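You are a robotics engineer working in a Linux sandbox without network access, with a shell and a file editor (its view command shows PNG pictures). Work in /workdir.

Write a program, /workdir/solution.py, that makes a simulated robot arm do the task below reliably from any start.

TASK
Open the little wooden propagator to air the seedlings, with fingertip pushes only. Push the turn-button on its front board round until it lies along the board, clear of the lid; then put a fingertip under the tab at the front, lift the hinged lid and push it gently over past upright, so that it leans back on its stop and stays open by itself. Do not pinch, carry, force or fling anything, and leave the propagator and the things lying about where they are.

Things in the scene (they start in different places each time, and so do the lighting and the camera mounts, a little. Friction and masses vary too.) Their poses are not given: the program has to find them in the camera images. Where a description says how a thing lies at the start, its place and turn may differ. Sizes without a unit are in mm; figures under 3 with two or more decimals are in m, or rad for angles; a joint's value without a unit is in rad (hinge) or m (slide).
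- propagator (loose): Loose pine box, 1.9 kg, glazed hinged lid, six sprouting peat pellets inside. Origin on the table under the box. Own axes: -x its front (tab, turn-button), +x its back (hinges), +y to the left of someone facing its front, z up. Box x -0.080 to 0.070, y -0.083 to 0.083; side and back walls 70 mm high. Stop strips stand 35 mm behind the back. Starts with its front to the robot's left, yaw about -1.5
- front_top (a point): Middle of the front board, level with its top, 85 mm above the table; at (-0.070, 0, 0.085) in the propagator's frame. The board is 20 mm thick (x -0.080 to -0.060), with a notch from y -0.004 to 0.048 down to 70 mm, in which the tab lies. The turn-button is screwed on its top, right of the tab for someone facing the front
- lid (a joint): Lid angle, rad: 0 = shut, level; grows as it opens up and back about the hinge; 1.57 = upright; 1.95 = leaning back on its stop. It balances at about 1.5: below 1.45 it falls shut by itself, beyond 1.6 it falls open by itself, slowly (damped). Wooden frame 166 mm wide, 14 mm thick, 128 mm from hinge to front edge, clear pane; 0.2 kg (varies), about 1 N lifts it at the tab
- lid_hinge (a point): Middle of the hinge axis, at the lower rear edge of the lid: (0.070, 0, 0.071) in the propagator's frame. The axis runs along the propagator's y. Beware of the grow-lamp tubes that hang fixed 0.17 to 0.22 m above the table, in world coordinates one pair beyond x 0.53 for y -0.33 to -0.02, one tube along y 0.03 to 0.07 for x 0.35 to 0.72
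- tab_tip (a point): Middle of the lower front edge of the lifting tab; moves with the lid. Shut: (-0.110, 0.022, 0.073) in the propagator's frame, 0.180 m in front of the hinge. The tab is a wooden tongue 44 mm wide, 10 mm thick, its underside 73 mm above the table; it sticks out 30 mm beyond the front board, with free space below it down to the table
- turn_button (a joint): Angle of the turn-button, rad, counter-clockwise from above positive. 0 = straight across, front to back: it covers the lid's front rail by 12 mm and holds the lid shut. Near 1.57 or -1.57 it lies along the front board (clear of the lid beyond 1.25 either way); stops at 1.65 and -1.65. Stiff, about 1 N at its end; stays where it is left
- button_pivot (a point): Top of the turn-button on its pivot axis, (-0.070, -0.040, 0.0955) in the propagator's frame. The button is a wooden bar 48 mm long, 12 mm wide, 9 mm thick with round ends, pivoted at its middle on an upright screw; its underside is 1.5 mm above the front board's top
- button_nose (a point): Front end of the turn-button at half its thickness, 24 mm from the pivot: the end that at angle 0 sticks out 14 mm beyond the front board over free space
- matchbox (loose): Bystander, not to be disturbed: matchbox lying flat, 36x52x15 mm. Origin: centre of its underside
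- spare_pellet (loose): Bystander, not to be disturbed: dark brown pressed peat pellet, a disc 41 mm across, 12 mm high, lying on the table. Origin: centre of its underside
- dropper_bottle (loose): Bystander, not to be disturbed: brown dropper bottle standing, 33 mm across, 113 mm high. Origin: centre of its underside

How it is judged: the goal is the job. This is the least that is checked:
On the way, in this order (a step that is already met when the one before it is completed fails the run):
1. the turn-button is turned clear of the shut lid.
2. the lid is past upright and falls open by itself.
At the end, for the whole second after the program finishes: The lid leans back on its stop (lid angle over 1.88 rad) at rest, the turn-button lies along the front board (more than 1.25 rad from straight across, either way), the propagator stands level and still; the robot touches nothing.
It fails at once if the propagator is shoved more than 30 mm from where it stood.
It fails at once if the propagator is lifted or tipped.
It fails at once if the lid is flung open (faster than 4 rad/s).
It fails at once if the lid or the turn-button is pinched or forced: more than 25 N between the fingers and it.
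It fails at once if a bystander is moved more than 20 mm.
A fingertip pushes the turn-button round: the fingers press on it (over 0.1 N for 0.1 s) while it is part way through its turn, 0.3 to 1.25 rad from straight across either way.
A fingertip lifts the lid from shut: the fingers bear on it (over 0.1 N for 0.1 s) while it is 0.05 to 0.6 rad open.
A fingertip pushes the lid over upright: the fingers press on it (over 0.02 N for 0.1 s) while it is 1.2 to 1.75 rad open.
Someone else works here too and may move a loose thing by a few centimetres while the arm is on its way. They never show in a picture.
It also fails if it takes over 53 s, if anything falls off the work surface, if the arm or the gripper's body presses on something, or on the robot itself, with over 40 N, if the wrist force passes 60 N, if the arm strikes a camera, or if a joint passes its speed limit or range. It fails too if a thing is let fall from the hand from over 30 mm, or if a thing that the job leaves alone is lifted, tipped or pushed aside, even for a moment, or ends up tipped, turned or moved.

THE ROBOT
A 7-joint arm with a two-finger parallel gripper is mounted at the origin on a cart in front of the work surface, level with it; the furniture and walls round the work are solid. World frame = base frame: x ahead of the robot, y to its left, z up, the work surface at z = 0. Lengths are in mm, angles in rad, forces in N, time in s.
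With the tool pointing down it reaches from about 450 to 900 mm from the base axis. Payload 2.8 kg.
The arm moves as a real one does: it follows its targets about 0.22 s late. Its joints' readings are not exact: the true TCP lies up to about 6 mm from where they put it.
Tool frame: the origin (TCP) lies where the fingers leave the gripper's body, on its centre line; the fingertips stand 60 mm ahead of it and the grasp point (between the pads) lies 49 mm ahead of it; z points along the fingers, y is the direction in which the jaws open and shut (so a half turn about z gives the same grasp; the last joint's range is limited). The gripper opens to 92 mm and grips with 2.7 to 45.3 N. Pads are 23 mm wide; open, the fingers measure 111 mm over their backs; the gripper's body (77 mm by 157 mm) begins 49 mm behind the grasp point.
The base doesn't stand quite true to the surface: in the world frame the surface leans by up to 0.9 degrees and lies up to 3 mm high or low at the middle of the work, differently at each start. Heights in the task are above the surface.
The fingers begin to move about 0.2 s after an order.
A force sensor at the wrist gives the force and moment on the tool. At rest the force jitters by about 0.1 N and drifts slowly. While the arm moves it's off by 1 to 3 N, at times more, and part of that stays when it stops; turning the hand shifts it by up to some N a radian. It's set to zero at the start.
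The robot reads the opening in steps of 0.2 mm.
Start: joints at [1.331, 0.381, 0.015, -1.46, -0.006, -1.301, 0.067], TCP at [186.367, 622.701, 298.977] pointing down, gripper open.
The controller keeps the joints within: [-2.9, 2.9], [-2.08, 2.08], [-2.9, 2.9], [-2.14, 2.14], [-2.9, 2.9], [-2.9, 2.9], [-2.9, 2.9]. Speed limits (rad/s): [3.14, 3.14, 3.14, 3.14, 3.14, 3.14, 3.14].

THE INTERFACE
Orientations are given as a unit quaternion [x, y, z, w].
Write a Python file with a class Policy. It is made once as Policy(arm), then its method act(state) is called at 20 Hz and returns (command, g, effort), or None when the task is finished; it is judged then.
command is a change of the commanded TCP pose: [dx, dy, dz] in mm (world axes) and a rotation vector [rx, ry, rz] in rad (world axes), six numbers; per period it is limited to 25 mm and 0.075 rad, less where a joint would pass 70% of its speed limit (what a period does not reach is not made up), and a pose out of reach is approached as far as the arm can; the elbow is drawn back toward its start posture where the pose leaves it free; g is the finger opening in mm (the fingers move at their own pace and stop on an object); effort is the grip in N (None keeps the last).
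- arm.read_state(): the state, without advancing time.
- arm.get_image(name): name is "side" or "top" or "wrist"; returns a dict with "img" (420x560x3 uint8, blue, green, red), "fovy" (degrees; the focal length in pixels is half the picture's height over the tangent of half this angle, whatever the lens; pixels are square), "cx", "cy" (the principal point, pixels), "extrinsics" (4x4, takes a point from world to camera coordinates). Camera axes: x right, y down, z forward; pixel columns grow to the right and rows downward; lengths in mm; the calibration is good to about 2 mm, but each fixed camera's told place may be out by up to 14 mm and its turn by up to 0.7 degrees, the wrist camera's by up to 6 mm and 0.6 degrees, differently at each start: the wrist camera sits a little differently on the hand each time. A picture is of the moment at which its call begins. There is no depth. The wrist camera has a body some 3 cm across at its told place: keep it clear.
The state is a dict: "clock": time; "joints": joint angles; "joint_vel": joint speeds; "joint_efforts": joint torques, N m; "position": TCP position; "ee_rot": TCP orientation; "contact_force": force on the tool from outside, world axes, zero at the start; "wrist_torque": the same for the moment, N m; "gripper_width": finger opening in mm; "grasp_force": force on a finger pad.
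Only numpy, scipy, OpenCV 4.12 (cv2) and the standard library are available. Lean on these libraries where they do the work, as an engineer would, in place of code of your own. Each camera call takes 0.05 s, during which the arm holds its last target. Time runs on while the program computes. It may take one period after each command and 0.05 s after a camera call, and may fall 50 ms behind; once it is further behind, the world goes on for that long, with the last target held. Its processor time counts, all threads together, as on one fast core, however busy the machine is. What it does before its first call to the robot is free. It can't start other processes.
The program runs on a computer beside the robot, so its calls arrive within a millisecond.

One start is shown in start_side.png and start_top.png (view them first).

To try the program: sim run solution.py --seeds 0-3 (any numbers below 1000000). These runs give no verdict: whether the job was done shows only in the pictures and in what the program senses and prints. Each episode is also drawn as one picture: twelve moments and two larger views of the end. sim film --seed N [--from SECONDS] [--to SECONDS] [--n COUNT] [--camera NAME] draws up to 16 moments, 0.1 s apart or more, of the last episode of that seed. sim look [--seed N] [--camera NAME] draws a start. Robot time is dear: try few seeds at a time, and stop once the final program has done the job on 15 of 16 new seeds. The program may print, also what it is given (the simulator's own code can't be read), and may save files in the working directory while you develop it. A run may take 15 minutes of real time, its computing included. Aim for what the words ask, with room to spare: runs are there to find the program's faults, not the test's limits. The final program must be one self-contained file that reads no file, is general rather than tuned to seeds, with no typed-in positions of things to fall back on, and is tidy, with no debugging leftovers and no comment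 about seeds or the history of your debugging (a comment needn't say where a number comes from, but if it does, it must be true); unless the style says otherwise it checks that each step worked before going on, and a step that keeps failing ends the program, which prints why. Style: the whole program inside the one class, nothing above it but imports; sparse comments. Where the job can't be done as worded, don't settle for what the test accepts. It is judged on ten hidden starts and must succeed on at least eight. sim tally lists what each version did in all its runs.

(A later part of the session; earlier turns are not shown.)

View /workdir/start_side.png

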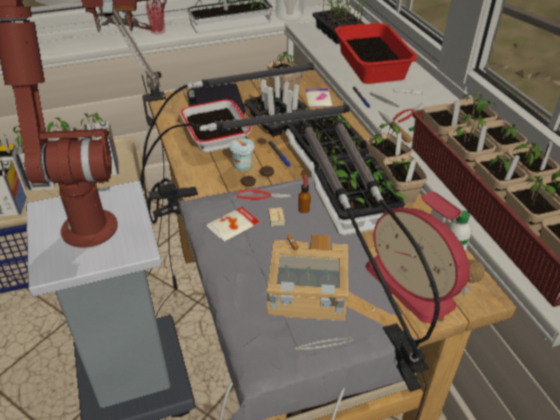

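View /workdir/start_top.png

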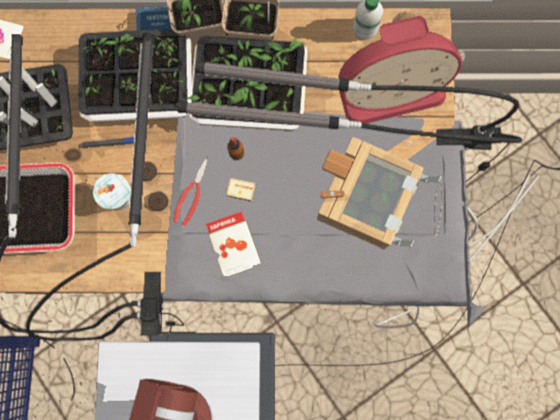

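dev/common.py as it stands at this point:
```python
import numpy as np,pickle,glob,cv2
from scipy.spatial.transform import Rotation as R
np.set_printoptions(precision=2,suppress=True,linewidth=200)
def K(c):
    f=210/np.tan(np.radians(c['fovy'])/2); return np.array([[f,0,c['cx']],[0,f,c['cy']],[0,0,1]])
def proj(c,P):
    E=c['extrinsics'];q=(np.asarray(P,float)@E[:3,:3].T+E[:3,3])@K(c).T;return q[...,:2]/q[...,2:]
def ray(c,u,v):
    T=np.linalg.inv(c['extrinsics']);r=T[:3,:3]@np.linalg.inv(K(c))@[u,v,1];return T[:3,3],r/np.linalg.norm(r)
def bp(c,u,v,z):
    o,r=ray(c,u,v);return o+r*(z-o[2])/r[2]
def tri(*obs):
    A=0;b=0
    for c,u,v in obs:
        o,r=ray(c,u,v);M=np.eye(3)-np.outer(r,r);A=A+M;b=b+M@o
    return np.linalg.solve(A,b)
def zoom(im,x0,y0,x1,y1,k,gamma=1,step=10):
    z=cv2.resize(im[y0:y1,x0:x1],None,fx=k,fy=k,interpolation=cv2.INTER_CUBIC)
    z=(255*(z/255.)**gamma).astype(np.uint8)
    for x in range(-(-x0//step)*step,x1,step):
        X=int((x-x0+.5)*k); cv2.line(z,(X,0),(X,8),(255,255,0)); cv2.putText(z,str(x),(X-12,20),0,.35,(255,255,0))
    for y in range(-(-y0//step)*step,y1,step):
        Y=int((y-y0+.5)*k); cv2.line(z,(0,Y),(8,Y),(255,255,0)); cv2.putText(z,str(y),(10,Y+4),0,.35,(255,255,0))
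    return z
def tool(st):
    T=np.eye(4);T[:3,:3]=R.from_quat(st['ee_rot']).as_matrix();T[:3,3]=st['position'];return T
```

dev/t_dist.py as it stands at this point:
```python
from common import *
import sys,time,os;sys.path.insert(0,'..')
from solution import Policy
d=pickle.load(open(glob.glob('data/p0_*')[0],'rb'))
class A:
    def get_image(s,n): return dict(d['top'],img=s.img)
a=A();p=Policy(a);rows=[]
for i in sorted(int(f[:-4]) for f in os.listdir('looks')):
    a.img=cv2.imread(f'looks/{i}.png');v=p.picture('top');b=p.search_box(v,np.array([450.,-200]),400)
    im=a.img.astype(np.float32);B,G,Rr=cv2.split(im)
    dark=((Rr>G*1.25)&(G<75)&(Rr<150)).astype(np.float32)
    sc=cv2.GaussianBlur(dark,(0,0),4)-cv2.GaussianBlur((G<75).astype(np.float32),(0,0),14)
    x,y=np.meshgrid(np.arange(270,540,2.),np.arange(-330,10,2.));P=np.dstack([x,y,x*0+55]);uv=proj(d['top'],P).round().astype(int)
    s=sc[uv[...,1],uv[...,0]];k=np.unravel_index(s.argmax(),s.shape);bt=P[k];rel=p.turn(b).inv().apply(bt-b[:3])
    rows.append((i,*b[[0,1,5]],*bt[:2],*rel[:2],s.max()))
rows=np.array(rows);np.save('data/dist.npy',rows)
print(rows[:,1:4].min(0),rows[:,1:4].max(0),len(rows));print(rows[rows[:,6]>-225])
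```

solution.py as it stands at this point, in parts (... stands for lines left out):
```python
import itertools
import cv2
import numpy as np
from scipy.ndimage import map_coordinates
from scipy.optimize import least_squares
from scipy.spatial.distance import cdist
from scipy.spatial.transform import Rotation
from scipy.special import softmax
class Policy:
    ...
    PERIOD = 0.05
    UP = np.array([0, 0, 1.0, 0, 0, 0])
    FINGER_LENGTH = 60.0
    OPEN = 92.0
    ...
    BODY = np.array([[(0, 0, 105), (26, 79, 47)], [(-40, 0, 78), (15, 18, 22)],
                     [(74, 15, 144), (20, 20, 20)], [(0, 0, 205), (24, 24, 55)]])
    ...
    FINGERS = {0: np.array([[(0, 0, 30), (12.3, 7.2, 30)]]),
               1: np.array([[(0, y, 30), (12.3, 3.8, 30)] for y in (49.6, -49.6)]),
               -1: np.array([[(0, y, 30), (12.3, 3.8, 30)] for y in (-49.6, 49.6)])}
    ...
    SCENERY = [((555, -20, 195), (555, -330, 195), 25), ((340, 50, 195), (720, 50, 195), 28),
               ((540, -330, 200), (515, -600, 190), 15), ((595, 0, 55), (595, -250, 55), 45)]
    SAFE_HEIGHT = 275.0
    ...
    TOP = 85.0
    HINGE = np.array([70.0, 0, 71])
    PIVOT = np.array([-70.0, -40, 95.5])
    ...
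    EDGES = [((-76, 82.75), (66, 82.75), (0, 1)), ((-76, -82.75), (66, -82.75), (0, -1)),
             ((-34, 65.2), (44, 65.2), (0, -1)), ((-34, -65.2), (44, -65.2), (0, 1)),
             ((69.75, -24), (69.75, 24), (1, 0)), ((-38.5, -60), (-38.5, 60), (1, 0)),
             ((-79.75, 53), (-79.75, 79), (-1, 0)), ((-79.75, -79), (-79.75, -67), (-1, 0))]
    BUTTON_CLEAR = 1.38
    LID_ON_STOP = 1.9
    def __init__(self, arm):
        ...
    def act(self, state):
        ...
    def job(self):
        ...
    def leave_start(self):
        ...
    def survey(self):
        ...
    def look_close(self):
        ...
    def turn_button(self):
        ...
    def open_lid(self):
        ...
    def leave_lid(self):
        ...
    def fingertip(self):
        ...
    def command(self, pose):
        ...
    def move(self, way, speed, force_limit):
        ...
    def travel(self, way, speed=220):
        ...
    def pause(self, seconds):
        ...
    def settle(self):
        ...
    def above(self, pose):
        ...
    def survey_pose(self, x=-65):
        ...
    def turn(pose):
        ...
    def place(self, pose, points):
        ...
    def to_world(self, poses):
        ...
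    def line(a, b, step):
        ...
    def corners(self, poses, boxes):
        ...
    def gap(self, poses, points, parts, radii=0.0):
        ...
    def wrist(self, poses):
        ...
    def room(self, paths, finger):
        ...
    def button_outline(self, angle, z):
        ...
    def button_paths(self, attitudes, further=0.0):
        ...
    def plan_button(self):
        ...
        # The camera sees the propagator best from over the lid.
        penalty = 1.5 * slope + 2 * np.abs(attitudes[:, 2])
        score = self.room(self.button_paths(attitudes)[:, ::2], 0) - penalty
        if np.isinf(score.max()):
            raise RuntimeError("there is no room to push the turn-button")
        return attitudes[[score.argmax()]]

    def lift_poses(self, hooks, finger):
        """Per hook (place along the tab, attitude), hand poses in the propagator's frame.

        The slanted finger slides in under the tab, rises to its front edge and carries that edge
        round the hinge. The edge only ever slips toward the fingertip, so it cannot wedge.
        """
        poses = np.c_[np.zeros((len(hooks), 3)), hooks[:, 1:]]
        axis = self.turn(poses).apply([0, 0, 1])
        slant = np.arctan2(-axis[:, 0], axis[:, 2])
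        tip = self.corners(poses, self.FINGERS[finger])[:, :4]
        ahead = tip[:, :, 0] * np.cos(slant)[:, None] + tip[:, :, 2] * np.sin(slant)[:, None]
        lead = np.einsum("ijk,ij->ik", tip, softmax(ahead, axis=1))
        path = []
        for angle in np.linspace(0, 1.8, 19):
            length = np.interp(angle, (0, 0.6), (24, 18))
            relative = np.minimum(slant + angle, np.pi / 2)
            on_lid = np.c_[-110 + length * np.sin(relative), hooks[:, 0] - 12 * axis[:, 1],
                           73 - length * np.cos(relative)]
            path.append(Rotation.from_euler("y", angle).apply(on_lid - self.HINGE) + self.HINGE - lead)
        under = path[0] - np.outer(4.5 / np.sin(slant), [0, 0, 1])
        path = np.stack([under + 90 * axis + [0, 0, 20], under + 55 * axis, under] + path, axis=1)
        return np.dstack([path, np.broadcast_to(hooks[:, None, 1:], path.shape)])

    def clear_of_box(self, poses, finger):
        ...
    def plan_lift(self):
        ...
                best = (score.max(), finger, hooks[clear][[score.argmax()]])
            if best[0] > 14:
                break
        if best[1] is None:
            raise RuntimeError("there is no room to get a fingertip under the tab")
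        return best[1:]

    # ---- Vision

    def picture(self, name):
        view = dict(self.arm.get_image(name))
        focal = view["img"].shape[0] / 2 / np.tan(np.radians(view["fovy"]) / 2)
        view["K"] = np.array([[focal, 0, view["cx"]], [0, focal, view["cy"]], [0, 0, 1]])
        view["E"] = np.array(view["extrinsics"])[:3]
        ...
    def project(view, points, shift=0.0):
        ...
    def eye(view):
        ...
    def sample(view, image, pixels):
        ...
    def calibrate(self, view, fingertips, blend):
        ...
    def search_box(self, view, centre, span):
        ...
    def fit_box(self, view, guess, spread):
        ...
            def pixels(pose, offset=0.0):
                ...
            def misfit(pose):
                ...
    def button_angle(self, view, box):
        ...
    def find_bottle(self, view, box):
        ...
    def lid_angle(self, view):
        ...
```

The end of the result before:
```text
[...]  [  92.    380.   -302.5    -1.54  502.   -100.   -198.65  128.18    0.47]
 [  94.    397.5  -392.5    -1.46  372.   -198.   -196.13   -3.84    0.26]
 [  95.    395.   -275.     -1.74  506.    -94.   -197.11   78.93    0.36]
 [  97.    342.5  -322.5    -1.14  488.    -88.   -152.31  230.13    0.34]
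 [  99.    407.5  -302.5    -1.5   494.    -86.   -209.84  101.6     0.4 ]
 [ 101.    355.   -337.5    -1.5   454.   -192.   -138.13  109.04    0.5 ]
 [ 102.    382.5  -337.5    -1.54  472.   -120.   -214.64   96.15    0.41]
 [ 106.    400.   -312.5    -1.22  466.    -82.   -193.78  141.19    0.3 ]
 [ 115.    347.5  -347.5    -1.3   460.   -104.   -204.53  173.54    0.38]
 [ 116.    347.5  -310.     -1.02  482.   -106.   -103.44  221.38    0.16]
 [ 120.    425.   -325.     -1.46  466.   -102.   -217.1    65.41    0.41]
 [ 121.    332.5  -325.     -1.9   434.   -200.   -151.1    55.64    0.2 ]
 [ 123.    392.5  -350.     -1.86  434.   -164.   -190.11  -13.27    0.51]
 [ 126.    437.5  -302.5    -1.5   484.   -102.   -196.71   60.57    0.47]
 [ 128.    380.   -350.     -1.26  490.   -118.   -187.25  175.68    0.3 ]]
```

```bash
cd /workdir/dev; cat > t_real.py <<'E'
from common import *
import sys,time;sys.path.insert(0,'..')
from solution import Policy
from multiprocessing import Pool
rows=np.load('data/dist.npy');shift=float(sys.argv[1])
def one(r):
    rng=np.random.default_rng(int(r[0])+int(sys.argv[2]) if len(sys.argv)>2 else int(r[0]));p=Policy(None)
    p.box=np.array([r[1],r[2],0,0,0,r[3]]);p.bottle=r[4:6].copy() if r[6]<-100 else None
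    a=rng.uniform(0,6.28);p.box[:2]+=shift*np.array([np.cos(a),np.sin(a)])
    rel=None if p.bottle is None else p.turn(p.box).inv().apply(np.r_[p.bottle,0]-p.box[:3])[:2].round()
    p.button=rng.uniform(-.5,.5);s=f'{r[0]:.0f} {p.box[[0,1,5]]} {rel}';m=99
    try:
        a=p.plan_button();P=p.button_paths(a);m=p.room(P,0)[0];s+=f' btn {a[0]} {m:.0f} {p.wrist(P[0])[1].min():.0f}'
    except RuntimeError as e: s+=' BTN FAIL';m=0
    p.button=1.5;t=time.time()
    try:
        f,h=p.plan_lift();P=p.to_world(p.lift_poses(h,f));m=min(m,p.room(P,f)[0]);s+=f' lift {f} {h[0]} {p.room(P,f)[0]:.0f} {p.wrist(P[0])[1].min():.0f} t{time.time()-t:.2f}'
    except RuntimeError as e: s+=' LIFT FAIL';m=0
    return m,s
res=Pool(4).map(one,rows)
for m,s in res:
    if m<9: print(s)
print('fail',sum(m<=0 for m,s in res),'tight',sum(0<m<9 for m,s in res),'of',len(res),'open',sum('lift 0' not in s for m,s in res))
E
OMP_NUM_THREADS=1 python3 t_real.py 0;OMP_NUM_THREADS=1 python3 t_real.py 30
```

```text
1 [ 402.5  -282.5    -1.62] [-127.   79.] btn [-0.17  0.    0.  ] 19 19 lift 0 [22.   -0.   -0.35  0.79] 8 8 t0.30
11 [ 355.   -337.5    -1.82] [-149.   44.] btn [-0.17  0.    0.  ] 20 20 LIFT FAIL
15 [ 425.   -402.5    -1.98] [-282.  -30.] btn [ 0.17 -0.    0.  ] 18 24 LIFT FAIL
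19 [ 422.5  -357.5    -1.98] [-234.  -67.] btn [ 0.1 -0.   0. ] 18 22 LIFT FAIL
23 [ 382.5  -355.     -2.06] [-192.  -17.] btn [0. 0. 0.] 22 22 LIFT FAIL
24 [ 430.   -380.     -1.82] [-152.  -68.] btn [ 0.1 -0.   0. ] 22 25 LIFT FAIL
30 [ 412.5  -387.5    -1.74] [-153.  -65.] btn [0. 0. 0.] 22 28 lift 0 [22.    0.2  -0.45  0.79] 6 6 t0.28
36 [ 412.5 -405.    -1.5] [-203.   10.] btn [0. 0. 0.] 22 29 lift 0 [32.   -0.   -0.35 -0.39] 9 16 t0.54
41 [ 312.5  -377.5    -1.26] [-207.  244.] btn [-0.    0.24 -1.57] 22 23 lift 0 [32.   -0.6  -0.35  0.  ] 8 8 t0.54
44 [ 397.5  -357.5    -1.54] [-174.   -0.] btn [-0.1  0.   0. ] 22 23 LIFT FAIL
53 [ 395.   -330.     -1.18] [-126.  161.] btn [-0.    0.17  0.  ] 22 23 lift 0 [22.   -0.5  -0.45  0.39] 8 8 t0.54
56 [ 370.   -355.     -1.02] [-165.  223.] btn [-0.    0.17  0.  ] 22 24 LIFT FAIL
58 [ 412.5  -362.5    -1.98] [-188.  -50.] btn [0. 0. 0.] 21 28 LIFT FAIL
65 [ 337.5 -355.    -1.7] [-165.   36.] btn [-0.24  0.    0.  ] 20 20 LIFT FAIL
73 [ 412.5 -345.    -0.9] [-161.  198.] btn [0. 0. 0.] 19 19 LIFT FAIL
97 [ 342.5  -322.5    -1.14] [-152.  230.] btn [-0.    0.31 -1.57] 22 22 LIFT FAIL
116 [ 347.5  -310.     -1.02] [-103.  221.] btn [-0.    0.31 -1.57] 22 22 LIFT FAIL
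121 [ 332.5 -325.    -1.9] [-151.   56.] btn [-0.24  0.    0.  ] 20 20 LIFT FAIL
123 [ 392.5  -350.     -1.86] [-190.  -13.] btn [0. 0. 0.] 21 21 LIFT FAIL
fail 14 tight 5 of 126 open 56
11 [ 375.74 -315.82   -1.82] [-123.   29.] btn [-0.1  0.   0. ] 17 17 LIFT FAIL
15 [ 414.38 -430.56   -1.98] [-312.  -31.] btn [ 0.17 -0.    0.  ] 22 26 LIFT FAIL
24 [ 415.53 -353.72   -1.82] [-130.  -47.] btn [0.   0.   1.57] 11 24 LIFT FAIL
30 [ 415.2  -357.62   -1.74] [-123.  -63.] btn [0.   0.   1.57] 5 23 lift 0 [12.    0.1  -0.35  2.36] 5 15 t0.52
36 [ 425.18 -377.81   -1.5 ] [-177.   -5.] btn [0. 0. 0.] 22 26 LIFT FAIL
44 [ 419.04 -336.62   -1.54] [-153.  -22.] btn [-0.1  0.   0. ] 22 25 LIFT FAIL
56 [ 365.45 -384.65   -1.02] [-187.  243.] btn [-0.   0.1  0. ] 22 24 lift -1 [32.   -0.3  -0.35 -0.79] 4 4 t0.51
58 [ 401.66 -334.53   -1.98] [-167.  -28.] btn [0. 0. 0.] 22 22 LIFT FAIL
64 [ 405.6  -288.01   -1.7 ] [-189.   40.] btn [-0.17  0.    0.  ] 22 22 lift 1 [22.   -0.1  -0.35  0.  ] 9 10 t0.49
65 [ 366.18 -346.2    -1.7 ] [-153.    8.] btn [-0.17  0.    0.  ] 21 21 LIFT FAIL
66 [ 451.58 -413.91   -1.78] [-308.  -24.] btn [ 0.31 -0.    0.  ] 20 20 LIFT FAIL
73 [ 382.53 -343.57   -0.9 ] [-141.  221.] btn [-0.   0.1  0. ] 20 20 LIFT FAIL
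78 [ 338.83 -270.33   -1.26] [-130.  198.] btn [-0.    0.31 -1.57] 11 11 lift -1 [32.   -0.3  -0.35 -0.79] 7 7 t0.49
79 [ 403.71 -264.6    -1.78] [-202.    2.] btn [-0.17  0.    0.  ] 22 23 lift 1 [12.   -0.1  -0.35  0.  ] 5 11 t0.53
94 [ 399.47 -362.56   -1.46] [-167.   -9.] btn [-0.1  0.   0. ] 22 22 lift 1 [32.   -0.2  -0.55  1.18] 9 11 t0.50
97 [ 328.7  -349.14   -1.14] [-171.  254.] btn [-0.    0.31 -1.57] 22 25 LIFT FAIL
98 [ 400.61 -390.48   -2.06] [-279.  -72.] btn [0. 0. 0.] 22 31 LIFT FAIL
112 [ 384.83 -312.46   -2.1 ] [-230.  -20.] btn [-0.1  0.   0. ] 22 26 lift 1 [12.   -0.   -0.35  0.  ] 8 19 t0.45
116 [ 361.57 -283.51   -1.02] [-88. 196.] btn [-0.    0.31 -1.57] 20 20 LIFT FAIL
125 [ 397.83 -409.12   -2.06] [-269.  -37.] btn [0. 0. 0.] 18 34 LIFT FAIL
fail 13 tight 7 of 126 open 60
```

```bash
cd /workdir; python3 - <<'E'
s=open('solution.py').read()
def between(a,b,new):
    global s
    i=s.index(a);j=s.index(b,i);s=s[:i]+new+s[j:]
between('    def lift_poses','    # ---- Vision','''    def hooks(self):
        """Ways to slant a finger under the tab: point on its rim, rim direction, hand attitude."""
        rims = [(-110, y, 73, 0, 1, 0) for y in (10, 22, 34)]
        rims += [(x, y, 73, sense, 0, 0) for x in (-101, -96) for y, sense in ((44, 1), (0, -1))]
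        tilts = (0, 0.12, 0.24, 0.36, 0.48, 0.6, 0.72)
        hooks = np.array([(*rim, about_x, -about_y, yaw * np.pi / 8) for rim in rims
                          for about_x in np.union1d(tilts, np.negative(tilts)) for about_y in tilts
                          for yaw in range(-4, 9) if np.hypot(about_x, about_y) < 0.8])
        slant = -np.sum(hooks[:, 3:5] * hooks[:, 6:8], axis=1)
        x, y, _ = (hooks[:, :3] - 24 * self.turn(hooks[:, 3:]).apply([0, 0, 1])).T
        good = (slant > 0.35) & (np.min([x + 110, y, 44 - y], axis=0) > 8)
        penalty = (np.abs(hooks[:, 1] - 22) / 8 + 4 * np.abs(hooks[:, 6]) + 12 * np.abs(slant - 0.55)
                   + np.abs(hooks[:, 8]))
        return hooks[good], penalty[good]

    def lift_poses(self, hooks, finger):
        """Per hook, hand poses in the propagator's frame.

        The finger slides in under the tab, rises to its rim and carries that round the hinge.
        While the finger is steep to the lid the rim only slips toward the tip, so it cannot wedge.
        """
        rim, attitude = hooks[:, :3], hooks[:, 6:]
        poses = np.c_[np.zeros_like(rim), attitude]
        axis = self.turn(poses).apply([0, 0, 1])
        facing = np.cross(hooks[:, 3:6], axis)
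        facing /= np.linalg.norm(facing, axis=1)[:, None]
        tip = self.corners(poses, self.FINGERS[finger])[:, :4]
        lead = np.einsum("ijk,ij->ik", tip, softmax(np.einsum("ijk,ik->ij", tip, facing + [0.15, 0, 0]), axis=1))
        path = []
        for angle in np.linspace(0, 1.8, 19):
            lid = Rotation.from_euler("y", angle)
            shaft = lid.inv().apply(axis)
            centring = np.clip(0.35 - shaft[:, 2], 0, 0.5) * (22 - rim[:, 1])
            shaft[:, 2] = np.maximum(shaft[:, 2], 0)
            shaft *= np.interp(angle, (0, 0.6), (24, 19)) / np.linalg.norm(shaft, axis=1)[:, None]
            on_lid = rim - shaft + np.outer(centring, [0, 1, 0])
            path.append(lid.apply(on_lid - self.HINGE) + self.HINGE - lead)
        under = path[0] - np.outer(4.5 / facing[:, 2], [0, 0, 1])
        path = np.stack([under + 90 * axis + [0, 0, 20], under + 55 * axis, under] + path, axis=1)
        return np.dstack([path, np.broadcast_to(attitude[:, None], path.shape)])

    def clear_of_box(self, poses, finger):
        """Whether the hand, a finger under the tab, is clear of the propagator and of low things."""
        parts = np.vstack([self.FINGERS[finger], self.BODY[:2]])
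        x, y, z = self.corners(poses, parts).T
        clear = (np.max([-80 - x, np.abs(y) - 83, z - self.TOP], axis=0).min(axis=0) > 7) & (z.min(axis=0) > 24)
        rims = [[(-80, 0, z), (-110, 0, z), (-110, 44, z), (-80, 44, z)] for z in (73, 83)]
        rims += [[(0, -83, 85), (-80, -83, 85), (-80, 83, 85), (0, 83, 85)]]
        rims += [[(-80, y, 20), (-80, y, 85)] for y in (-83, 83)]
        points = [self.line(a, b, 4) for rim in rims for a, b in zip(rim, rim[1:])]
        points = np.vstack(points + [self.button_outline(self.button, self.PIVOT[2])[::5]])
        clear[clear] = ((self.gap(poses[clear], points, parts[:1]) > 3.8)
                        & (self.gap(poses[clear], points, parts[1:]) > 7))
        return clear

    def plan_lift(self):
        """The finger and hook with most room, preferring shut fingers square to the tab's front."""
        hooks, penalty = self.hooks()
        best = (-np.inf, None, None)
        for finger in self.FINGERS:
            poses = self.lift_poses(hooks, finger)[:, [0, 1, 2, 4, 6, 8, 10, 13, 16, 21]]
            clear = self.clear_of_box(poses[:, 2], finger)
            score = self.room(self.to_world(poses[clear]), finger) - penalty[clear] - 3 * abs(finger)
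            if score.max() > best[0]:
                best = (score.max(), finger, hooks[clear][[score.argmax()]])
            if best[0] > 14:
                break
        if best[1] is None:
            raise RuntimeError("there is no room to get a fingertip under the tab")
        return best[1:]

''')
open('solution.py','w').write(s)
E
cd dev; sed -i 's/if m<9: print(s)/if m<9 or len(sys.argv)>3: print(s)/' t_real.py; OMP_NUM_THREADS=1 python3 t_real.py 0 0 all | cut -d' ' -f1- | sed 's/  */ /g';OMP_NUM_THREADS=1 python3 t_real.py 30| sed 's/  */ /g'
```

```text
1 [ 402.5 -282.5 -1.62] [-127. 79.] btn [-0.17 0. 0. ] 19 19 lift 0 [-110. 22. 73. 0. 1. 0. -0. -0.36 0.79] 8 8 t0.33
2 [ 417.5 -370. -1.62] [-274. 69.] btn [0. 0. 0.] 22 25 lift 1 [-110. 34. 73. 0. 1. 0. -0.12 -0.36 0. ] 18 18 t0.32
3 [ 397.5 -367.5 -1.22] [-219. 187.] btn [-0.17 0. 0. ] 22 22 lift 1 [-101. 44. 73. 1. 0. 0. -0.48 -0.12 0. ] 22 29 t0.33
4 [ 385. -317.5 -1.3] [-209. 150.] btn [-0. 0.24 -1.57] 22 23 lift 1 [-101. 44. 73. 1. 0. 0. -0.48 -0.12 0. ] 22 26 t0.33
5 [ 345. -375. -1.62] [-274. 132.] btn [-0.24 0. 0. ] 22 23 lift 0 [-110. 34. 73. 0. 1. 0. -0.24 -0.36 0. ] 21 21 t0.21
6 [ 350. -355. -1.34] [-189. 205.] btn [-0. 0.24 -1.57] 22 23 lift 0 [-101. 44. 73. 1. 0. 0. -0.36 -0.12 0. ] 21 26 t0.19
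10 [ 360. -295. -1.9] [-230. 33.] btn [-0.24 0. 0. ] 22 23 lift 0 [-110. 22. 73. 0. 1. 0. -0. -0.36 -0.39] 15 15 t0.31
11 [ 355. -337.5 -1.82] [-149. 44.] btn [-0.17 0. 0. ] 20 20 LIFT FAIL
12 [ 345. -337.5 -1.58] [-233. 143.] btn [-0.31 0. 0. ] 20 20 lift 1 [-110. 22. 73. 0. 1. 0. -0.6 -0.48 0.39] 22 22 t0.41
13 [ 427.5 -407.5 -1.54] [-398. 121.] btn [0. 0. 0.] 22 31 lift 1 [-110. 22. 73. 0. 1. 0. -0.24 -0.48 0. ] 18 19 t0.33
14 [ 392.5 -365. -1.22] [-206. 143.] btn [-0. 0.1 0. ] 22 24 lift 1 [-101. 44. 73. 1. 0. 0. -0.48 -0.12 0. ] 22 27 t0.32
15 [ 425. -402.5 -1.98] [-282. -30.] btn [ 0.17 -0. 0. ] 18 24 lift 0 [-101. 0. 73. -1. 0. 0. 0.36 -0.12 0. ] -inf 8 t0.25
16 [ 422.5 -340. -1.3] [-199. 107.] btn [-0.1 0. 0. ] 22 22 lift 0 [-110. 22. 73. 0. 1. 0. -0.24 -0.36 0. ] 13 14 t0.33
17 [ 432.5 -380. -1.18] [-237. 190.] btn [0. 0. 0.] 22 27 lift 0 [-110. 22. 73. 0. 1. 0. -0.36 -0.48 0. ] 11 11 t0.36
18 [ 355. -377.5 -1.5] [-267. 162.] btn [-0.24 0. 0. ] 22 22 lift 1 [-110. 22. 73. 0. 1. 0. -0.6 -0.48 0.39] 21 21 t0.30
19 [ 422.5 -357.5 -1.98] [-234. -67.] btn [ 0.1 -0. 0. ] 18 22 lift 0 [-101. 0. 73. -1. 0. 0. 0.36 -0.12 0. ] 6 6 t0.26
20 [ 400. -327.5 -1.62] [-247. 58.] btn [-0.17 0. 0. ] 22 25 lift 1 [-110. 34. 73. 0. 1. 0. -0.24 -0.36 0. ] 18 19 t0.34
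21 [ 355. -375. -1.62] None btn [-0.17 0. 0. ] 21 21 lift 0 [-110. 22. 73. 0. 1. 0. -0.24 -0.36 0. ] 20 20 t0.21
22 [ 380. -362.5 -1.62] [-257. 83.] btn [-0.1 0. 0. ] 21 21 lift 0 [-110. 22. 73. 0. 1. 0. -0.12 -0.36 0. ] 17 17 t0.20
23 [ 382.5 -355. -2.06] [-192. -17.] btn [0. 0. 0.] 22 22 lift -1 [-110. 10. 73. 0. 1. 0. -0. -0.36 3.14] 11 19 t0.27
24 [ 430. -380. -1.82] [-152. -68.] btn [ 0.1 -0. 0. ] 22 25 LIFT FAIL
25 [ 412.5 -352.5 -1.5] [-266. 78.] btn [-0.1 0. 0. ] 22 25 lift 1 [-110. 22. 73. 0. 1. 0. -0.36 -0.48 0. ] 17 17 t0.32
26 [ 437.5 -395. -1.58] [-297. 48.] btn [0. 0. 0.] 22 33 lift 1 [-110. 22. 73. 0. 1. 0. -0.12 -0.36 0. ] 20 20 t0.25
27 [ 387.5 -377.5 -1.62] [-297. 114.] btn [-0.1 0. 0. ] 22 25 lift 1 [-110. 22. 73. 0. 1. 0. -0.36 -0.48 0. ] 21 21 t0.28
28 [ 415. -342.5 -1.5] [-272. 97.] btn [-0.1 0. 0. ] 22 23 lift 1 [-110. 22. 73. 0. 1. 0. -0.36 -0.48 0. ] 17 17 t0.35
29 [ 367.5 -302.5 -1.74] [-210. 62.] btn [-0.24 0. 0. ] 21 21 lift 1 [-110. 22. 73. 0. 1. 0. -0.36 -0.48 0. ] 17 20 t0.32
30 [ 412.5 -387.5 -1.74] [-153. -65.] btn [0. 0. 0.] 22 28 lift 1 [-110. 10. 73. 0. 1. 0. 0.12 -0.6 1.57] 5 10 t0.27
31 [ 432.5 -342.5 -1.34] [-216. 108.] btn [0. 0. 0.] 21 21 lift 0 [-110. 22. 73. 0. 1. 0. -0.12 -0.36 0. ] 12 12 t0.31
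32 [ 347.5 -357.5 -1.46] [-232. 149.] btn [-0.31 0. 0. ] 20 20 lift 1 [-101. 44. 73. 1. 0. 0. -0.48 -0.12 0. ] 22 28 t0.36
33 [ 407.5 -340. -1.82] [-222. -21.] btn [0. 0. 0.] 20 20 lift 1 [-110. 22. 73. 0. 1. 0. -0. -0.36 0. ] 11 12 t0.28
34 [ 417.5 -257.5 -1.46] [-155. 118.] btn [-0.24 0. 0. ] 21 21 lift 1 [-110. 22. 73. 0. 1. 0. -0.36 -0.48 0. ] 11 13 t0.29
35 [ 362.5 -377.5 -1.54] [-253. 143.] btn [-0.17 0. 0. ] 22 22 lift 0 [-110. 34. 73. 0. 1. 0. -0.24 -0.36 -0.79] 20 20 t0.21
36 [ 412.5 -405. -1.5] [-203. 10.] btn [0. 0. 0.] 22 29 lift -1 [-110. 34. 73. 0. 1. 0. -0.24 -0.36 3.14] 21 21 t0.30
37 [ 380. -360. -1.78] [-276. 50.] btn [-0.1 0. 0. ] 22 23 lift 0 [-110. 22. 73. 0. 1. 0. -0. -0.36 0.79] 15 17 t0.32
38 [ 387.5 -352.5 -1.26] [-172. 152.] btn [-0. 0.1 0. ] 21 21 lift 1 [-101. 44. 73. 1. 0. 0. -0.48 -0.12 0. ] 22 27 t0.34
39 [ 365. -397.5 -1.46] [-216. 83.] btn [-0.1 0. 0. ] 21 21 lift 1 [-101. 44. 73. 1. 0. 0. -0.48 -0.12 0. ] 22 37 t0.34
40 [ 367.5 -352.5 -1.94] [-248. 40.] btn [-0.1 0. 0. ] 22 23 lift 1 [-110. 22. 73. 0. 1. 0. -0.12 -0.36 0. ] 20 20 t0.25
41 [ 312.5 -377.5 -1.26] [-207. 244.] btn [-0. 0.24 -1.57] 22 23 lift 0 [-101. 44. 73. 1. 0. 0. -0.6 -0.12 0. ] 22 24 t0.18
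42 [ 320. -352.5 -1.62] [-237. 134.] btn [-0.31 0. 0. ] 18 18 lift 0 [-110. 34. 73. 0. 1. 0. -0.36 -0.36 0. ] 20 20 t0.22
43 [ 420. -352.5 -1.1] [-183. 171.] btn [0. 0. 0.] 20 20 lift 1 [-101. 44. 73. 1. 0. 0. -0.48 -0.12 0. ] 21 26 t0.32
44 [ 397.5 -357.5 -1.54] [-174. -0.] btn [-0.1 0. 0. ] 22 23 lift 1 [-101. 0. 73. -1. 0. 0. 0.36 -0.12 3.14] 6 6 t0.28
45 [ 362.5 -387.5 -1.74] [-323. 66.] btn [-0.1 0. 0. ] 22 23 lift 0 [-110. 22. 73. 0. 1. 0. -0.12 -0.36 0.79] 20 21 t0.20
46 [ 407.5 -385. -1.3] [-244. 164.] btn [0. 0. 0.] 22 23 lift 1 [-101. 44. 73. 1. 0. 0. -0.36 -0.12 0. ] 22 31 t0.35
47 [ 417.5 -407.5 -1.54] [-303. 94.] btn [0. 0. 0.] 22 29 lift 1 [-110. 22. 73. 0. 1. 0. -0.24 -0.36 0. ] 22 22 t0.26
48 [ 397.5 -330. -1.46] [-208. 88.] btn [-0.17 0. 0. ] 20 20 lift 0 [-110. 22. 73. 0. 1. 0. -0.24 -0.48 0. ] 11 13 t0.32
49 [ 405. -380. -1.58] [-279. 88.] btn [0. 0. 0.] 22 22 lift 1 [-110. 34. 73. 0. 1. 0. -0.24 -0.36 0. ] 21 22 t0.37
50 [ 422.5 -400. -1.62] [-199. -62.] btn [0. 0. 0.] 22 30 lift -1 [-110. 22. 73. 0. 1. 0. -0.12 -0.36 3.14] 19 19 t0.30
51 [ 400. -365. -1.62] [-290. 96.] btn [0. 0. 0.] 20 20 lift 1 [-110. 22. 73. 0. 1. 0. -0.24 -0.36 0. ] 18 18 t0.32
52 [ 412.5 -365. -1.38] [-265. 122.] btn [0. 0. 0.] 20 20 lift 1 [-110. 22. 73. 0. 1. 0. -0.48 -0.48 0. ] 16 16 t0.35
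53 [ 395. -330. -1.18] [-126. 161.] btn [-0. 0.17 0. ] 22 23 lift 1 [-101. 44. 73. 1. 0. 0. -0.48 -0.12 0. ] 22 22 t0.31
54 [ 365. -372.5 -1.26] [-222. 188.] btn [-0. 0.1 0. ] 20 20 lift 0 [-96. 44. 73. 1. 0. 0. -0.36 -0.24 0. ] 20 20 t0.33
55 [ 392.5 -317.5 -1.42] [-225. 127.] btn [-0.24 0. 0. ] 20 20 lift 1 [-96. 44. 73. 1. 0. 0. -0.36 -0.24 0. ] 22 22 t0.34
56 [ 370. -355. -1.02] [-165. 223.] btn [-0. 0.17 0. ] 22 24 lift 0 [-101. 44. 73. 1. 0. 0. -0.48 -0.12 0. ] 16 16 t0.28
57 [ 372.5 -410. -1.78] [-307. 49.] btn [0. 0. 0.] 22 24 lift 0 [-110. 22. 73. 0. 1. 0. -0. -0.36 -0.39] 20 20 t0.21
58 [ 412.5 -362.5 -1.98] [-188. -50.] btn [0. 0. 0.] 21 28 LIFT FAIL
59 [ 382.5 -310. -1.62] [-240. 108.] btn [-0.24 0. 0. ] 22 22 lift 0 [-110. 22. 73. 0. 1. 0. -0.12 -0.36 0. ] 14 14 t0.32
60 [ 365. -370. -1.62] [-243. 99.] btn [-0.17 0. 0. ] 22 24 lift 0 [-110. 22. 73. 0. 1. 0. -0.24 -0.36 -0.79] 19 19 t0.20
61 [ 412.5 -367.5 -1.1] [-270. 253.] btn [0. 0. 0.] 21 21 lift 1 [-101. 44. 73. 1. 0. 0. -0.48 -0.12 0. ] 22 26 t0.34
62 [ 385. -272.5 -1.58] [-169. 91.] btn [-0.31 0. 0. ] 21 21 lift 0 [-110. 34. 73. 0. 1. 0. -0.12 -0.36 2.36] 14 15 t0.29
63 [ 365. -312.5 -1.62] [-212. 107.] btn [-0.31 0. 0. ] 22 22 lift 1 [-101. 44. 73. 1. 0. 0. -0.36 -0.12 0. ] 22 29 t0.36
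64 [ 377.5 -277.5 -1.7] [-182. 70.] btn [-0.31 0. 0. ] 22 24 lift 0 [-110. 34. 73. 0. 1. 0. -0. -0.36 2.36] 11 11 t0.30
65 [ 337.5 -355. -1.7] [-165. 36.] btn [-0.24 0. 0. ] 20 20 lift -1 [-101. 44. 73. 1. 0. 0. -0.48 -0.12 3.14] 11 39 t0.27
66 [ 425. -400. -1.78] [-300. 5.] btn [0. 0. 0.] 22 33 lift 1 [-110. 10. 73. 0. 1. 0. -0. -0.36 0. ] 16 16 t0.28
67 [ 380. -312.5 -1.78] [-213. 65.] btn [-0.17 0. 0. ] 22 23 lift 1 [-110. 22. 73. 0. 1. 0. -0.24 -0.36 0. ] 19 20 t0.30
68 [ 325. -347.5 -1.58] [-251. 149.] btn [-0. 0.31 -1.57] 20 20 lift 0 [-110. 22. 73. 0. 1. 0. -0.48 -0.48 -0.39] 17 17 t0.20
69 [ 380. -300. -1.38] [-182. 143.] btn [-0. 0.31 -1.57] 22 23 lift 1 [-101. 44. 73. 1. 0. 0. -0.48 -0.24 0. ] 22 22 t0.32
70 [ 357.5 -345. -1.66] [-337. 33.] btn [-0.24 0. 0. ] 22 22 lift 1 [-110. 22. 73. 0. 1. 0. -0.48 -0.48 0. ] 20 22 t0.29
71 [ 435. -347.5 -1.06] [-167. 209.] btn [0. 0. 0.] 22 22 lift 0 [-110. 22. 73. 0. 1. 0. -0.6 -0.48 -0.39] 10 11 t0.31
72 [ 392.5 -365. -1.3] [-247. 174.] btn [-0.17 0. 0. ] 22 22 lift 1 [-101. 44. 73. 1. 0. 0. -0.48 -0.24 0. ] 22 25 t0.35
73 [ 412.5 -345. -0.9] [-161. 198.] btn [0. 0. 0.] 19 19 lift 1 [-101. 44. 73. 1. 0. 0. -0.72 -0.12 0. ] 20 20 t0.27
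74 [ 370. -347.5 -1.46] [-228. 152.] btn [-0.24 0. 0. ] 20 20 lift 1 [-110. 22. 73. 0. 1. 0. -0.6 -0.48 0.39] 20 20 t0.34
75 [ 432.5 -325. -1.62] [-218. 25.] btn [0. 0. 0.] 22 22 lift 1 [-110. 22. 73. 0. 1. 0. -0.12 -0.36 0. ] 15 15 t0.27
76 [ 412.5 -375. -1.46] [-253. 122.] btn [0. 0. 0.] 22 22 lift 0 [-110. 22. 73. 0. 1. 0. -0.12 -0.36 -0.79] 17 17 t0.34
77 [ 370. -307.5 -1.82] [-248. 61.] btn [-0.24 0. 0. ] 22 24 lift 1 [-110. 22. 73. 0. 1. 0. -0.24 -0.36 0. ] 19 19 t0.31
78 [ 365. -285. -1.26] [-152. 178.] btn [-0. 0.31 -1.57] 18 18 lift 1 [-101. 44. 73. 1. 0. 0. -0.6 -0.12 0. ] 22 22 t0.29
79 [ 377.5 -250. -1.78] [-193. 31.] btn [-0.31 0. 0. ] 22 25 lift 1 [-110. 22. 73. 0. 1. 0. -0.24 -0.36 0. ] 12 17 t0.30
80 [ 372.5 -305. -1.3] [-167. 121.] btn [-0. 0.31 -1.57] 22 22 lift 1 [-101. 44. 73. 1. 0. 0. -0.48 -0.12 0. ] 14 21 t0.33
81 [ 412.5 -395. -1.66] [-300. 69.] btn [0. 0. 0.] 22 28 lift 1 [-110. 22. 73. 0. 1. 0. -0.12 -0.36 0. ] 18 18 t0.31
82 [ 412.5 -362.5 -1.66] [-273. 59.] btn [0. 0. 0.] 22 22 lift 1 [-110. 34. 73. 0. 1. 0. -0.12 -0.36 0. ] 18 18 t0.29
83 [ 405. -342.5 -1.54] [-236. 134.] btn [-0.1 0. 0. ] 22 23 lift 1 [-110. 22. 73. 0. 1. 0. -0.36 -0.48 0. ] 17 17 t0.58
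84 [ 342.5 -362.5 -1.5] [-259. 176.] btn [-0.31 0. 0. ] 20 20 lift 1 [-101. 44. 73. 1. 0. 0. -0.48 -0.12 0. ] 22 30 t0.36
85 [ 365. -385. -1.66] [-294. 107.] btn [-0.1 0. 0. ] 22 22 lift 0 [-110. 22. 73. 0. 1. 0. -0.12 -0.36 0. ] 18 18 t0.21
86 [ 400. -332.5 -1.54] [-210. 87.] btn [-0.17 0. 0. ] 22 24 lift 0 [-110. 22. 73. 0. 1. 0. -0.12 -0.36 0. ] 15 15 t0.31
87 [ 417.5 -340. -1.34] [-242. 142.] btn [-0.1 0. 0. ] 21 21 lift 0 [-110. 22. 73. 0. 1. 0. -0.24 -0.36 -0.39] 14 14 t0.32
88 [ 370. -395. -1.54] [-300. 111.] btn [-0.1 0. 0. ] 22 23 lift 0 [-110. 22. 73. 0. 1. 0. -0.24 -0.36 0. ] 20 20 t0.21
89 [ 340. -320. -1.94] [-277. 50.] btn [-0.24 0. 0. ] 22 22 lift 1 [-110. 22. 73. 0. 1. 0. -0.24 -0.36 -0.39] 21 21 t0.27
90 [ 407.5 -305. -1.5] [-190. 102.] btn [-0.17 0. 0. ] 20 20 lift 0 [-110. 22. 73. 0. 1. 0. -0.12 -0.36 -0.39] 12 12 t0.35
91 [ 392.5 -312.5 -1.78] [-257. 74.] btn [-0.17 0. 0. ] 22 24 lift 0 [-110. 10. 73. 0. 1. 0. -0. -0.36 -0.39] 14 14 t0.38
92 [ 380. -302.5 -1.54] [-199. 128.] btn [-0.31 0. 0. ] 22 23 lift 1 [-110. 22. 73. 0. 1. 0. -0.48 -0.48 0. ] 17 17 t0.33
93 [ 397.5 -375. -1.82] [-285. 6.] btn [0. 0. 0.] 22 23 lift 1 [-110. 34. 73. 0. 1. 0. -0. -0.36 0. ] 16 16 t0.29
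94 [ 397.5 -392.5 -1.46] [-196. -4.] btn [0. 0. 0.] 22 22 lift 0 [-110. 34. 73. 0. 1. 0. -0.12 -0.36 3.14] 16 17 t0.31
95 [ 395. -275. -1.74] [-197. 79.] btn [-0.24 0. 0. ] 22 24 lift 0 [-110. 10. 73. 0. 1. 0. -0. -0.36 0. ] 11 11 t0.28
96 [ 440. -360. -1.62] [-269. 19.] btn [0. 0. 0.] 22 27 lift 1 [-110. 34. 73. 0. 1. 0. -0. -0.36 0. ] 14 14 t0.29
97 [ 342.5 -322.5 -1.14] [-152. 230.] btn [-0. 0.31 -1.57] 22 22 lift 0 [-101. 44. 73. 1. 0. 0. -0.6 -0.12 0. ] 19 19 t0.28
98 [ 372.5 -380. -2.06] [-283. -43.] btn [0. 0. 0.] 22 24 lift 1 [-110. 22. 73. 0. 1. 0. -0. -0.36 0. ] 18 22 t0.42
99 [ 407.5 -302.5 -1.5] [-210. 102.] btn [-0.17 0. 0. ] 20 20 lift 0 [-110. 22. 73. 0. 1. 0. -0.12 -0.36 0. ] 13 13 t0.61
100 [ 385. -342.5 -1.38] [-256. 165.] btn [-0.24 0. 0. ] 21 21 lift 1 [-101. 44. 73. 1. 0. 0. -0.36 -0.12 0. ] 22 25 t0.49
101 [ 355. -337.5 -1.5] [-138. 109.] btn [-0.31 0. 0. ] 20 20 lift 1 [-110. 22. 73. 0. 1. 0. -0.48 -0.48 0.79] 14 14 t0.63
102 [ 382.5 -337.5 -1.54] [-215. 96.] btn [-0.24 0. 0. ] 22 23 lift 1 [-110. 22. 73. 0. 1. 0. -0.48 -0.48 0. ] 17 19 t0.70
103 [ 430. -372.5 -1.54] [-257. 52.] btn [0. 0. 0.] 22 27 lift 1 [-110. 22. 73. 0. 1. 0. -0.24 -0.48 0. ] 16 17 t0.54
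104 [ 400. -395. -1.78] [-301. 46.] btn [0. 0. 0.] 22 26 lift 1 [-110. 22. 73. 0. 1. 0. -0.12 -0.36 0. ] 19 22 t0.38
105 [ 410. -367.5 -1.5] [-236. 81.] btn [0. 0. 0.] 21 21 lift 1 [-110. 22. 73. 0. 1. 0. -0.36 -0.48 0. ] 17 17 t0.43
106 [ 400. -312.5 -1.22] [-194. 141.] btn [-0. 0.17 0. ] 21 21 lift 1 [-101. 44. 73. 1. 0. 0. -0.48 -0.12 0. ] 21 25 t0.40
107 [ 370. -352.5 -1.5] [-240. 107.] btn [-0.24 0. 0. ] 22 22 lift 0 [-110. 22. 73. 0. 1. 0. -0.36 -0.48 -0.39] 16 16 t0.50
108 [ 405. -377.5 -1.38] [-248. 147.] btn [0. 0. 0.] 21 21 lift 0 [-110. 22. 73. 0. 1. 0. -0.24 -0.36 -0.79] 17 17 t0.43
109 [ 360. -320. -1.78] [-244. 63.] btn [-0.24 0. 0. ] 22 22 lift 0 [-110. 22. 73. 0. 1. 0. -0.12 -0.36 -0.39] 15 18 t0.67
110 [ 332.5 -337.5 -1.74] [-266. 110.] btn [-0.31 0. 0. ] 21 21 lift 0 [-110. 22. 73. 0. 1. 0. -0.24 -0.36 0. ] 19 19 t0.47
111 [ 332.5 -385. -1.22] [-323. 143.] btn [-0. 0.17 0. ] 22 23 lift 0 [-101. 44. 73. 1. 0. 0. -0.48 -0.12 0. ] 22 22 t0.39
112 [ 362.5 -332.5 -2.1] [-259. -10.] btn [-0.1 0. 0. ] 22 23 lift 1 [-110. 22. 73. 0. 1. 0. -0. -0.36 0. ] 17 17 t0.66
113 [ 440. -377.5 -1.34] [-237. 128.] btn [0. 0. 0.] 22 28 lift 1 [-110. 22. 73. 0. 1. 0. -0.36 -0.48 0. ] 14 14 t0.61
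114 [ 415. -390. -1.74] [-287. 29.] btn [0. 0. 0.] 22 29 lift 1 [-110. 34. 73. 0. 1. 0. -0. -0.36 0. ] 17 17 t0.58
115 [ 347.5 -347.5 -1.3] [-205. 174.] btn [-0. 0.24 -1.57] 22 22 lift 0 [-101. 44. 73. 1. 0. 0. -0.36 -0.12 0. ] 22 22 t0.42
116 [ 347.5 -310. -1.02] [-103. 221.] btn [-0. 0.31 -1.57] 22 22 lift 0 [-101. 44. 73. 1. 0. 0. -0.6 -0.12 0. ] 11 11 t0.53
117 [ 335. -385. -1.66] [-284. 130.] btn [-0.24 0. 0. ] 22 24 lift 0 [-110. 34. 73. 0. 1. 0. -0.24 -0.36 0. ] 22 22 t0.27
118 [ 395. -360. -1.66] [-275. 69.] btn [-0.1 0. 0. ] 22 24 lift 1 [-110. 22. 73. 0. 1. 0. -0.24 -0.36 0. ] 19 19 t0.39
119 [ 342.5 -287.5 -1.98] [-249. 42.] btn [-0.31 0. 0. ] 22 25 lift 1 [-110. 22. 73. 0. 1. 0. -0.24 -0.36 0. ] 21 21 t0.31
120 [ 425. -325. -1.46] [-217. 65.] btn [-0.1 0. 0. ] 22 23 lift 1 [-110. 22. 73. 0. 1. 0. -0.36 -0.48 0. ] 15 16 t0.38
121 [ 332.5 -325. -1.9] [-151. 56.] btn [-0.24 0. 0. ] 20 20 lift 0 [-110. 10. 73. 0. 1. 0. -0. -0.48 1.57] 5 5 t0.36
122 [ 407.5 -382.5 -1.74] [-318. 52.] btn [0. 0. 0.] 22 27 lift 1 [-110. 22. 73. 0. 1. 0. -0.12 -0.36 0. ] 19 21 t0.41
123 [ 392.5 -350. -1.86] [-190. -13.] btn [0. 0. 0.] 21 21 lift 0 [-110. 10. 73. 0. 1. 0. 0.12 -0.36 3.14] 9 12 t0.49
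124 [ 325. -357.5 -1.78] [-240. 95.] btn [-0.31 0. 0. ] 22 24 lift 0 [-110. 22. 73. 0. 1. 0. -0.24 -0.36 0. ] 21 21 t0.41
125 [ 380. -385. -2.06] [-257. -10.] btn [0. 0. 0.] 22 27 lift 1 [-110. 10. 73. 0. 1. 0. -0. -0.36 0. ] 21 21 t0.39
126 [ 437.5 -302.5 -1.5] [-197. 61.] btn [-0.1 0. 0. ] 22 23 lift 1 [-110. 22. 73. 0. 1. 0. -0.24 -0.36 0. ] 15 17 t0.37
127 [ 377.5 -355. -1.46] [-317. 183.] btn [-0.24 0. 0. ] 22 23 lift 1 [-110. 22. 73. 0. 1. 0. -0.6 -0.48 0. ] 19 20 t0.46
128 [ 380. -350. -1.26] [-187. 176.] btn [-0. 0.17 0. ] 22 24 lift 1 [-101. 44. 73. 1. 0. 0. -0.48 -0.12 0. ] 22 25 t0.42
129 [ 407.5 -360. -1.3] [-233. 119.] btn [-0.1 0. 0. ] 22 22 lift 1 [-101. 44. 73. 1. 0. 0. -0.36 -0.12 0. ] 22 29 t0.46
fail 4 tight 5 of 126 open 78
11 [ 375.74 -315.82 -1.82] [-123. 29.] btn [-0.1 0. 0. ] 17 17 LIFT FAIL
15 [ 414.38 -430.56 -1.98] [-312. -31.] btn [ 0.17 -0. 0. ] 22 26 lift 0 [-101. 0. 73. -1. 0. 0. 0.36 -0.24 0. ] 8 8 t0.59
24 [ 415.53 -353.72 -1.82] [-130. -47.] btn [0. 0. 1.57] 11 24 LIFT FAIL
30 [ 415.2 -357.62 -1.74] [-123. -63.] btn [0. 0. 1.57] 5 23 lift 0 [-110. 10. 73. 0. 1. 0. 0.12 -0.36 2.36] 7 13 t0.51
36 [ 425.18 -377.81 -1.5 ] [-177. -5.] btn [0. 0. 0.] 22 26 lift 1 [-101. 0. 73. -1. 0. 0. 0.36 -0.12 3.14] 8 14 t0.35
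44 [ 419.04 -336.62 -1.54] [-153. -22.] btn [-0.1 0. 0. ] 22 25 LIFT FAIL
58 [ 401.66 -334.53 -1.98] [-167. -28.] btn [0. 0. 0.] 22 22 LIFT FAIL
65 [ 366.18 -346.2 -1.7 ] [-153. 8.] btn [-0.17 0. 0. ] 21 21 LIFT FAIL
66 [ 451.58 -413.91 -1.78] [-308. -24.] btn [ 0.31 -0. 0. ] 20 20 LIFT FAIL
75 [ 439.38 -295.8 -1.62] [-189. 19.] btn [0. 0. 0.] 20 20 lift 1 [-110. 22. 73. 0. 1. 0. -0.12 -0.36 0. ] 9 16 t0.34
94 [ 399.47 -362.56 -1.46] [-167. -9.] btn [-0.1 0. 0. ] 22 22 lift 1 [-110. 34. 73. 0. 1. 0. -0.24 -0.6 1.18] 8 12 t0.63
98 [ 400.61 -390.48 -2.06] [-279. -72.] btn [0. 0. 0.] 22 31 lift 0 [-101. 0. 73. -1. 0. 0. 0.36 -0.12 0. ] 8 8 t0.55
112 [ 384.83 -312.46 -2.1 ] [-230. -20.] btn [-0.1 0. 0. ] 22 26 lift 1 [-110. 10. 73. 0. 1. 0. -0. -0.36 0. ] 9 19 t0.32
125 [ 397.83 -409.12 -2.06] [-269. -37.] btn [0. 0. 0.] 18 34 lift 0 [-101. 0. 73. -1. 0. 0. 0.36 -0.12 0. ] 8 8 t0.34
126 [ 467.48 -301.34 -1.5 ] [-198. 31.] btn [0.09 0.05 0. ] 21 21 lift 1 [-110. 22. 73. 0. 1. 0. -0.12 -0.48 0. ] 6 12 t0.32
fail 6 tight 9 of 126 open 72
```

```bash
cd /workdir/dev; python3 - <<'E'
s=open('t_dist.py').read()
s=s.replace("a.img=cv2.imread(f'looks/{i}.png');","a.img=reg(cv2.imread(f'looks/{i}.png'));")
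s=s.replace("a=A();","""sift=cv2.SIFT_create(3000,contrastThreshold=.02);M=np.zeros((420,560),np.uint8);M[20:320,0:470]=255;M[130:290,215:430]=0
k0,d0=sift.detectAndCompute(d['top']['img'],M)
def reg(im):
    k,dd=sift.detectAndCompute(im,None);m=[x for x,y in cv2.BFMatcher().knnMatch(d0,dd,k=2) if x.distance<.75*y.distance]
    H,_=cv2.estimateAffinePartial2D(np.float32([k[x.trainIdx].pt for x in m]),np.float32([k0[x.queryIdx].pt for x in m]),ransacReprojThreshold=3)
    return cv2.warpAffine(im,H,(560,420))
a=A();""").replace("print(rows[rows[:,6]>-225])","print(rows[[4,7]]);print(np.percentile(rows[:,1:4],[5,50,95],axis=0))")
open('t_dist.py','w').write(s)
E
python3 t_dist.py;  OMP_NUM_THREADS=1 python3 t_real.py 0 | sed 's/  */ /g'
cp ../solution.py /tmp/s0.py
sed -i 's/tilts = (0, 0.12, 0.24, 0.36, 0.48, 0.6, 0.72)/tilts = np.arange(0,0.85,0.06)/; s/yaw \* np.pi \/ 8) for rim/yaw * np.pi \/ 24) for rim/; s/range(-4, 9) if/range(-14, 32) if/;s/np.hypot(about_x, about_y) < 0.8/np.hypot(about_x, about_y) < 0.9/' ../solution.py; OMP_NUM_THREADS=1 python3 t_real.py 0 | sed 's/  */ /g'; cp /tmp/s0.py ../solution.py
```

```text
[ 352.5 -392.5   -2.1] [ 472.5  -250.     -0.86] 126
[[   5.    367.5  -372.5    -1.58  516.    -94.   -279.85  145.93    0.39]
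 [  11.    397.5  -325.     -1.78  472.   -186.   -151.44   44.01    0.56]]
[[ 367.5  -387.5    -1.98]
 [ 412.5  -352.5    -1.54]
 [ 454.38 -283.12   -1.14]]
1 [ 402.5 -282.5 -1.62] [-127. 79.] btn [-0.17 0. 0. ] 19 19 lift 0 [-110. 22. 73. 0. 1. 0. -0. -0.36 0.79] 8 8 t0.31
11 [ 397.5 -325. -1.78] [-151. 44.] btn [-0.1 0. 0. ] 22 23 LIFT FAIL
15 [ 442.5 -390. -1.98] [-289. -32.] btn [ 0.31 -0. 0. ] 14 14 LIFT FAIL
19 [ 445. -355. -1.98] [-240. -68.] btn [ 0.31 -0. 0. ] 9 9 LIFT FAIL
23 [ 402.5 -367.5 -2.02] [-194. -16.] btn [0. 0. 0.] 22 27 lift 0 [-101. 0. 73. -1. 0. 0. 0.36 -0.12 0. ] 4 4 t0.25
24 [ 437.5 -357.5 -1.82] [-150. -66.] btn [0.15 0.09 0. ] 21 23 LIFT FAIL
30 [ 427.5 -375. -1.7] [-160. -67.] btn [0. 0. 0.] 22 29 LIFT FAIL
33 [ 452.5 -317.5 -1.78] [-228. -14.] btn [ 0.17 -0. 1.57] 15 15 LIFT FAIL
44 [ 415. -340. -1.54] [-180. 1.] btn [-0.1 0. 0. ] 22 24 lift 1 [-101. 0. 73. -1. 0. 0. 0.36 -0.12 3.14] 7 7 t0.30
58 [ 427.5 -375. -1.98] [-188. -52.] btn [ 0.17 -0. 0. ] 17 20 LIFT FAIL
66 [ 450. -390. -1.74] [-308. 12.] btn [ 0.24 -0. 0. ] 20 20 lift 1 [-110. 10. 73. 0. 1. 0. -0. -0.36 0. ] 7 20 t0.27
70 [ 380. -362.5 -1.62] [-163. -4.] btn [-0.1 0. 0. ] 20 20 lift -1 [-101. 44. 73. 1. 0. 0. -0.36 -0.12 3.14] 9 38 t0.27
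71 [ 442.5 -337.5 -1.02] [-169. 216.] btn [0. 0. 0.] 22 22 lift 0 [-110. 34. 73. 0. 1. 0. -0.36 -0.36 0. ] 9 9 t0.32
73 [ 442.5 -357.5 -0.86] [-159. 207.] btn [0. 0. 0.] 22 27 lift 0 [-101. 0. 73. -1. 0. 0. 0.36 -0.12 0. ] 8 13 t0.55
98 [ 407.5 -367.5 -2.06] [-289. -44.] btn [ 0.1 -0. 0. ] 21 21 lift 0 [-101. 0. 73. -1. 0. 0. 0.36 -0.12 0. ] 7 7 t0.47
112 [ 397.5 -305. -2.1] [-262. -9.] btn [0. 0. 0.] 20 20 LIFT FAIL
fail 8 tight 8 of 126 open 96
1 [ 402.5 -282.5 -1.62] [-127. 79.] btn [-0.17 0. 0. ] 19 19 lift 0 [-110. 22. 73. 0. 1. 0. -0. -0.36 0.79] 8 8 t7.35
11 [ 397.5 -325. -1.78] [-151. 44.] btn [-0.1 0. 0. ] 22 23 LIFT FAIL
15 [ 442.5 -390. -1.98] [-289. -32.] btn [ 0.31 -0. 0. ] 14 14 LIFT FAIL
19 [ 445. -355. -1.98] [-240. -68.] btn [ 0.31 -0. 0. ] 9 9 LIFT FAIL
24 [ 437.5 -357.5 -1.82] [-150. -66.] btn [0.15 0.09 0. ] 21 23 LIFT FAIL
30 [ 427.5 -375. -1.7] [-160. -67.] btn [0. 0. 0.] 22 29 lift 0 [-110. 10. 73. 0. 1. 0. 0.18 -0.48 0.65] 5 5 t4.75
33 [ 452.5 -317.5 -1.78] [-228. -14.] btn [ 0.17 -0. 1.57] 15 15 lift 1 [-110. 10. 73. 0. 1. 0. 0.06 -0.36 0.13] 9 12 t5.20
44 [ 415. -340. -1.54] [-180. 1.] btn [-0.1 0. 0. ] 22 24 lift 0 [-110. 22. 73. 0. 1. 0. -0. -0.36 3.53] 5 11 t3.41
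58 [ 427.5 -375. -1.98] [-188. -52.] btn [ 0.17 -0. 0. ] 17 20 lift 0 [-101. 0. 73. -1. 0. 0. 0.36 -0.18 -0.13] -inf 8 t3.60
70 [ 380. -362.5 -1.62] [-163. -4.] btn [-0.1 0. 0. ] 20 20 lift 1 [-110. 34. 73. 0. 1. 0. -0.3 -0.54 0.92] 6 21 t4.20
71 [ 442.5 -337.5 -1.02] [-169. 216.] btn [0. 0. 0.] 22 22 lift 0 [-110. 22. 73. 0. 1. 0. -0.54 -0.42 -0.13] 8 11 t5.31
98 [ 407.5 -367.5 -2.06] [-289. -44.] btn [ 0.1 -0. 0. ] 21 21 lift 0 [-101. 0. 73. -1. 0. 0. 0.36 -0.06 0. ] 8 8 t4.28
112 [ 397.5 -305. -2.1] [-262. -9.] btn [0. 0. 0.] 20 20 lift 1 [-110. 10. 73. 0. 1. 0. 0.06 -0.36 0.13] 5 17 t4.32
fail 5 tight 8 of 126 open 96
```

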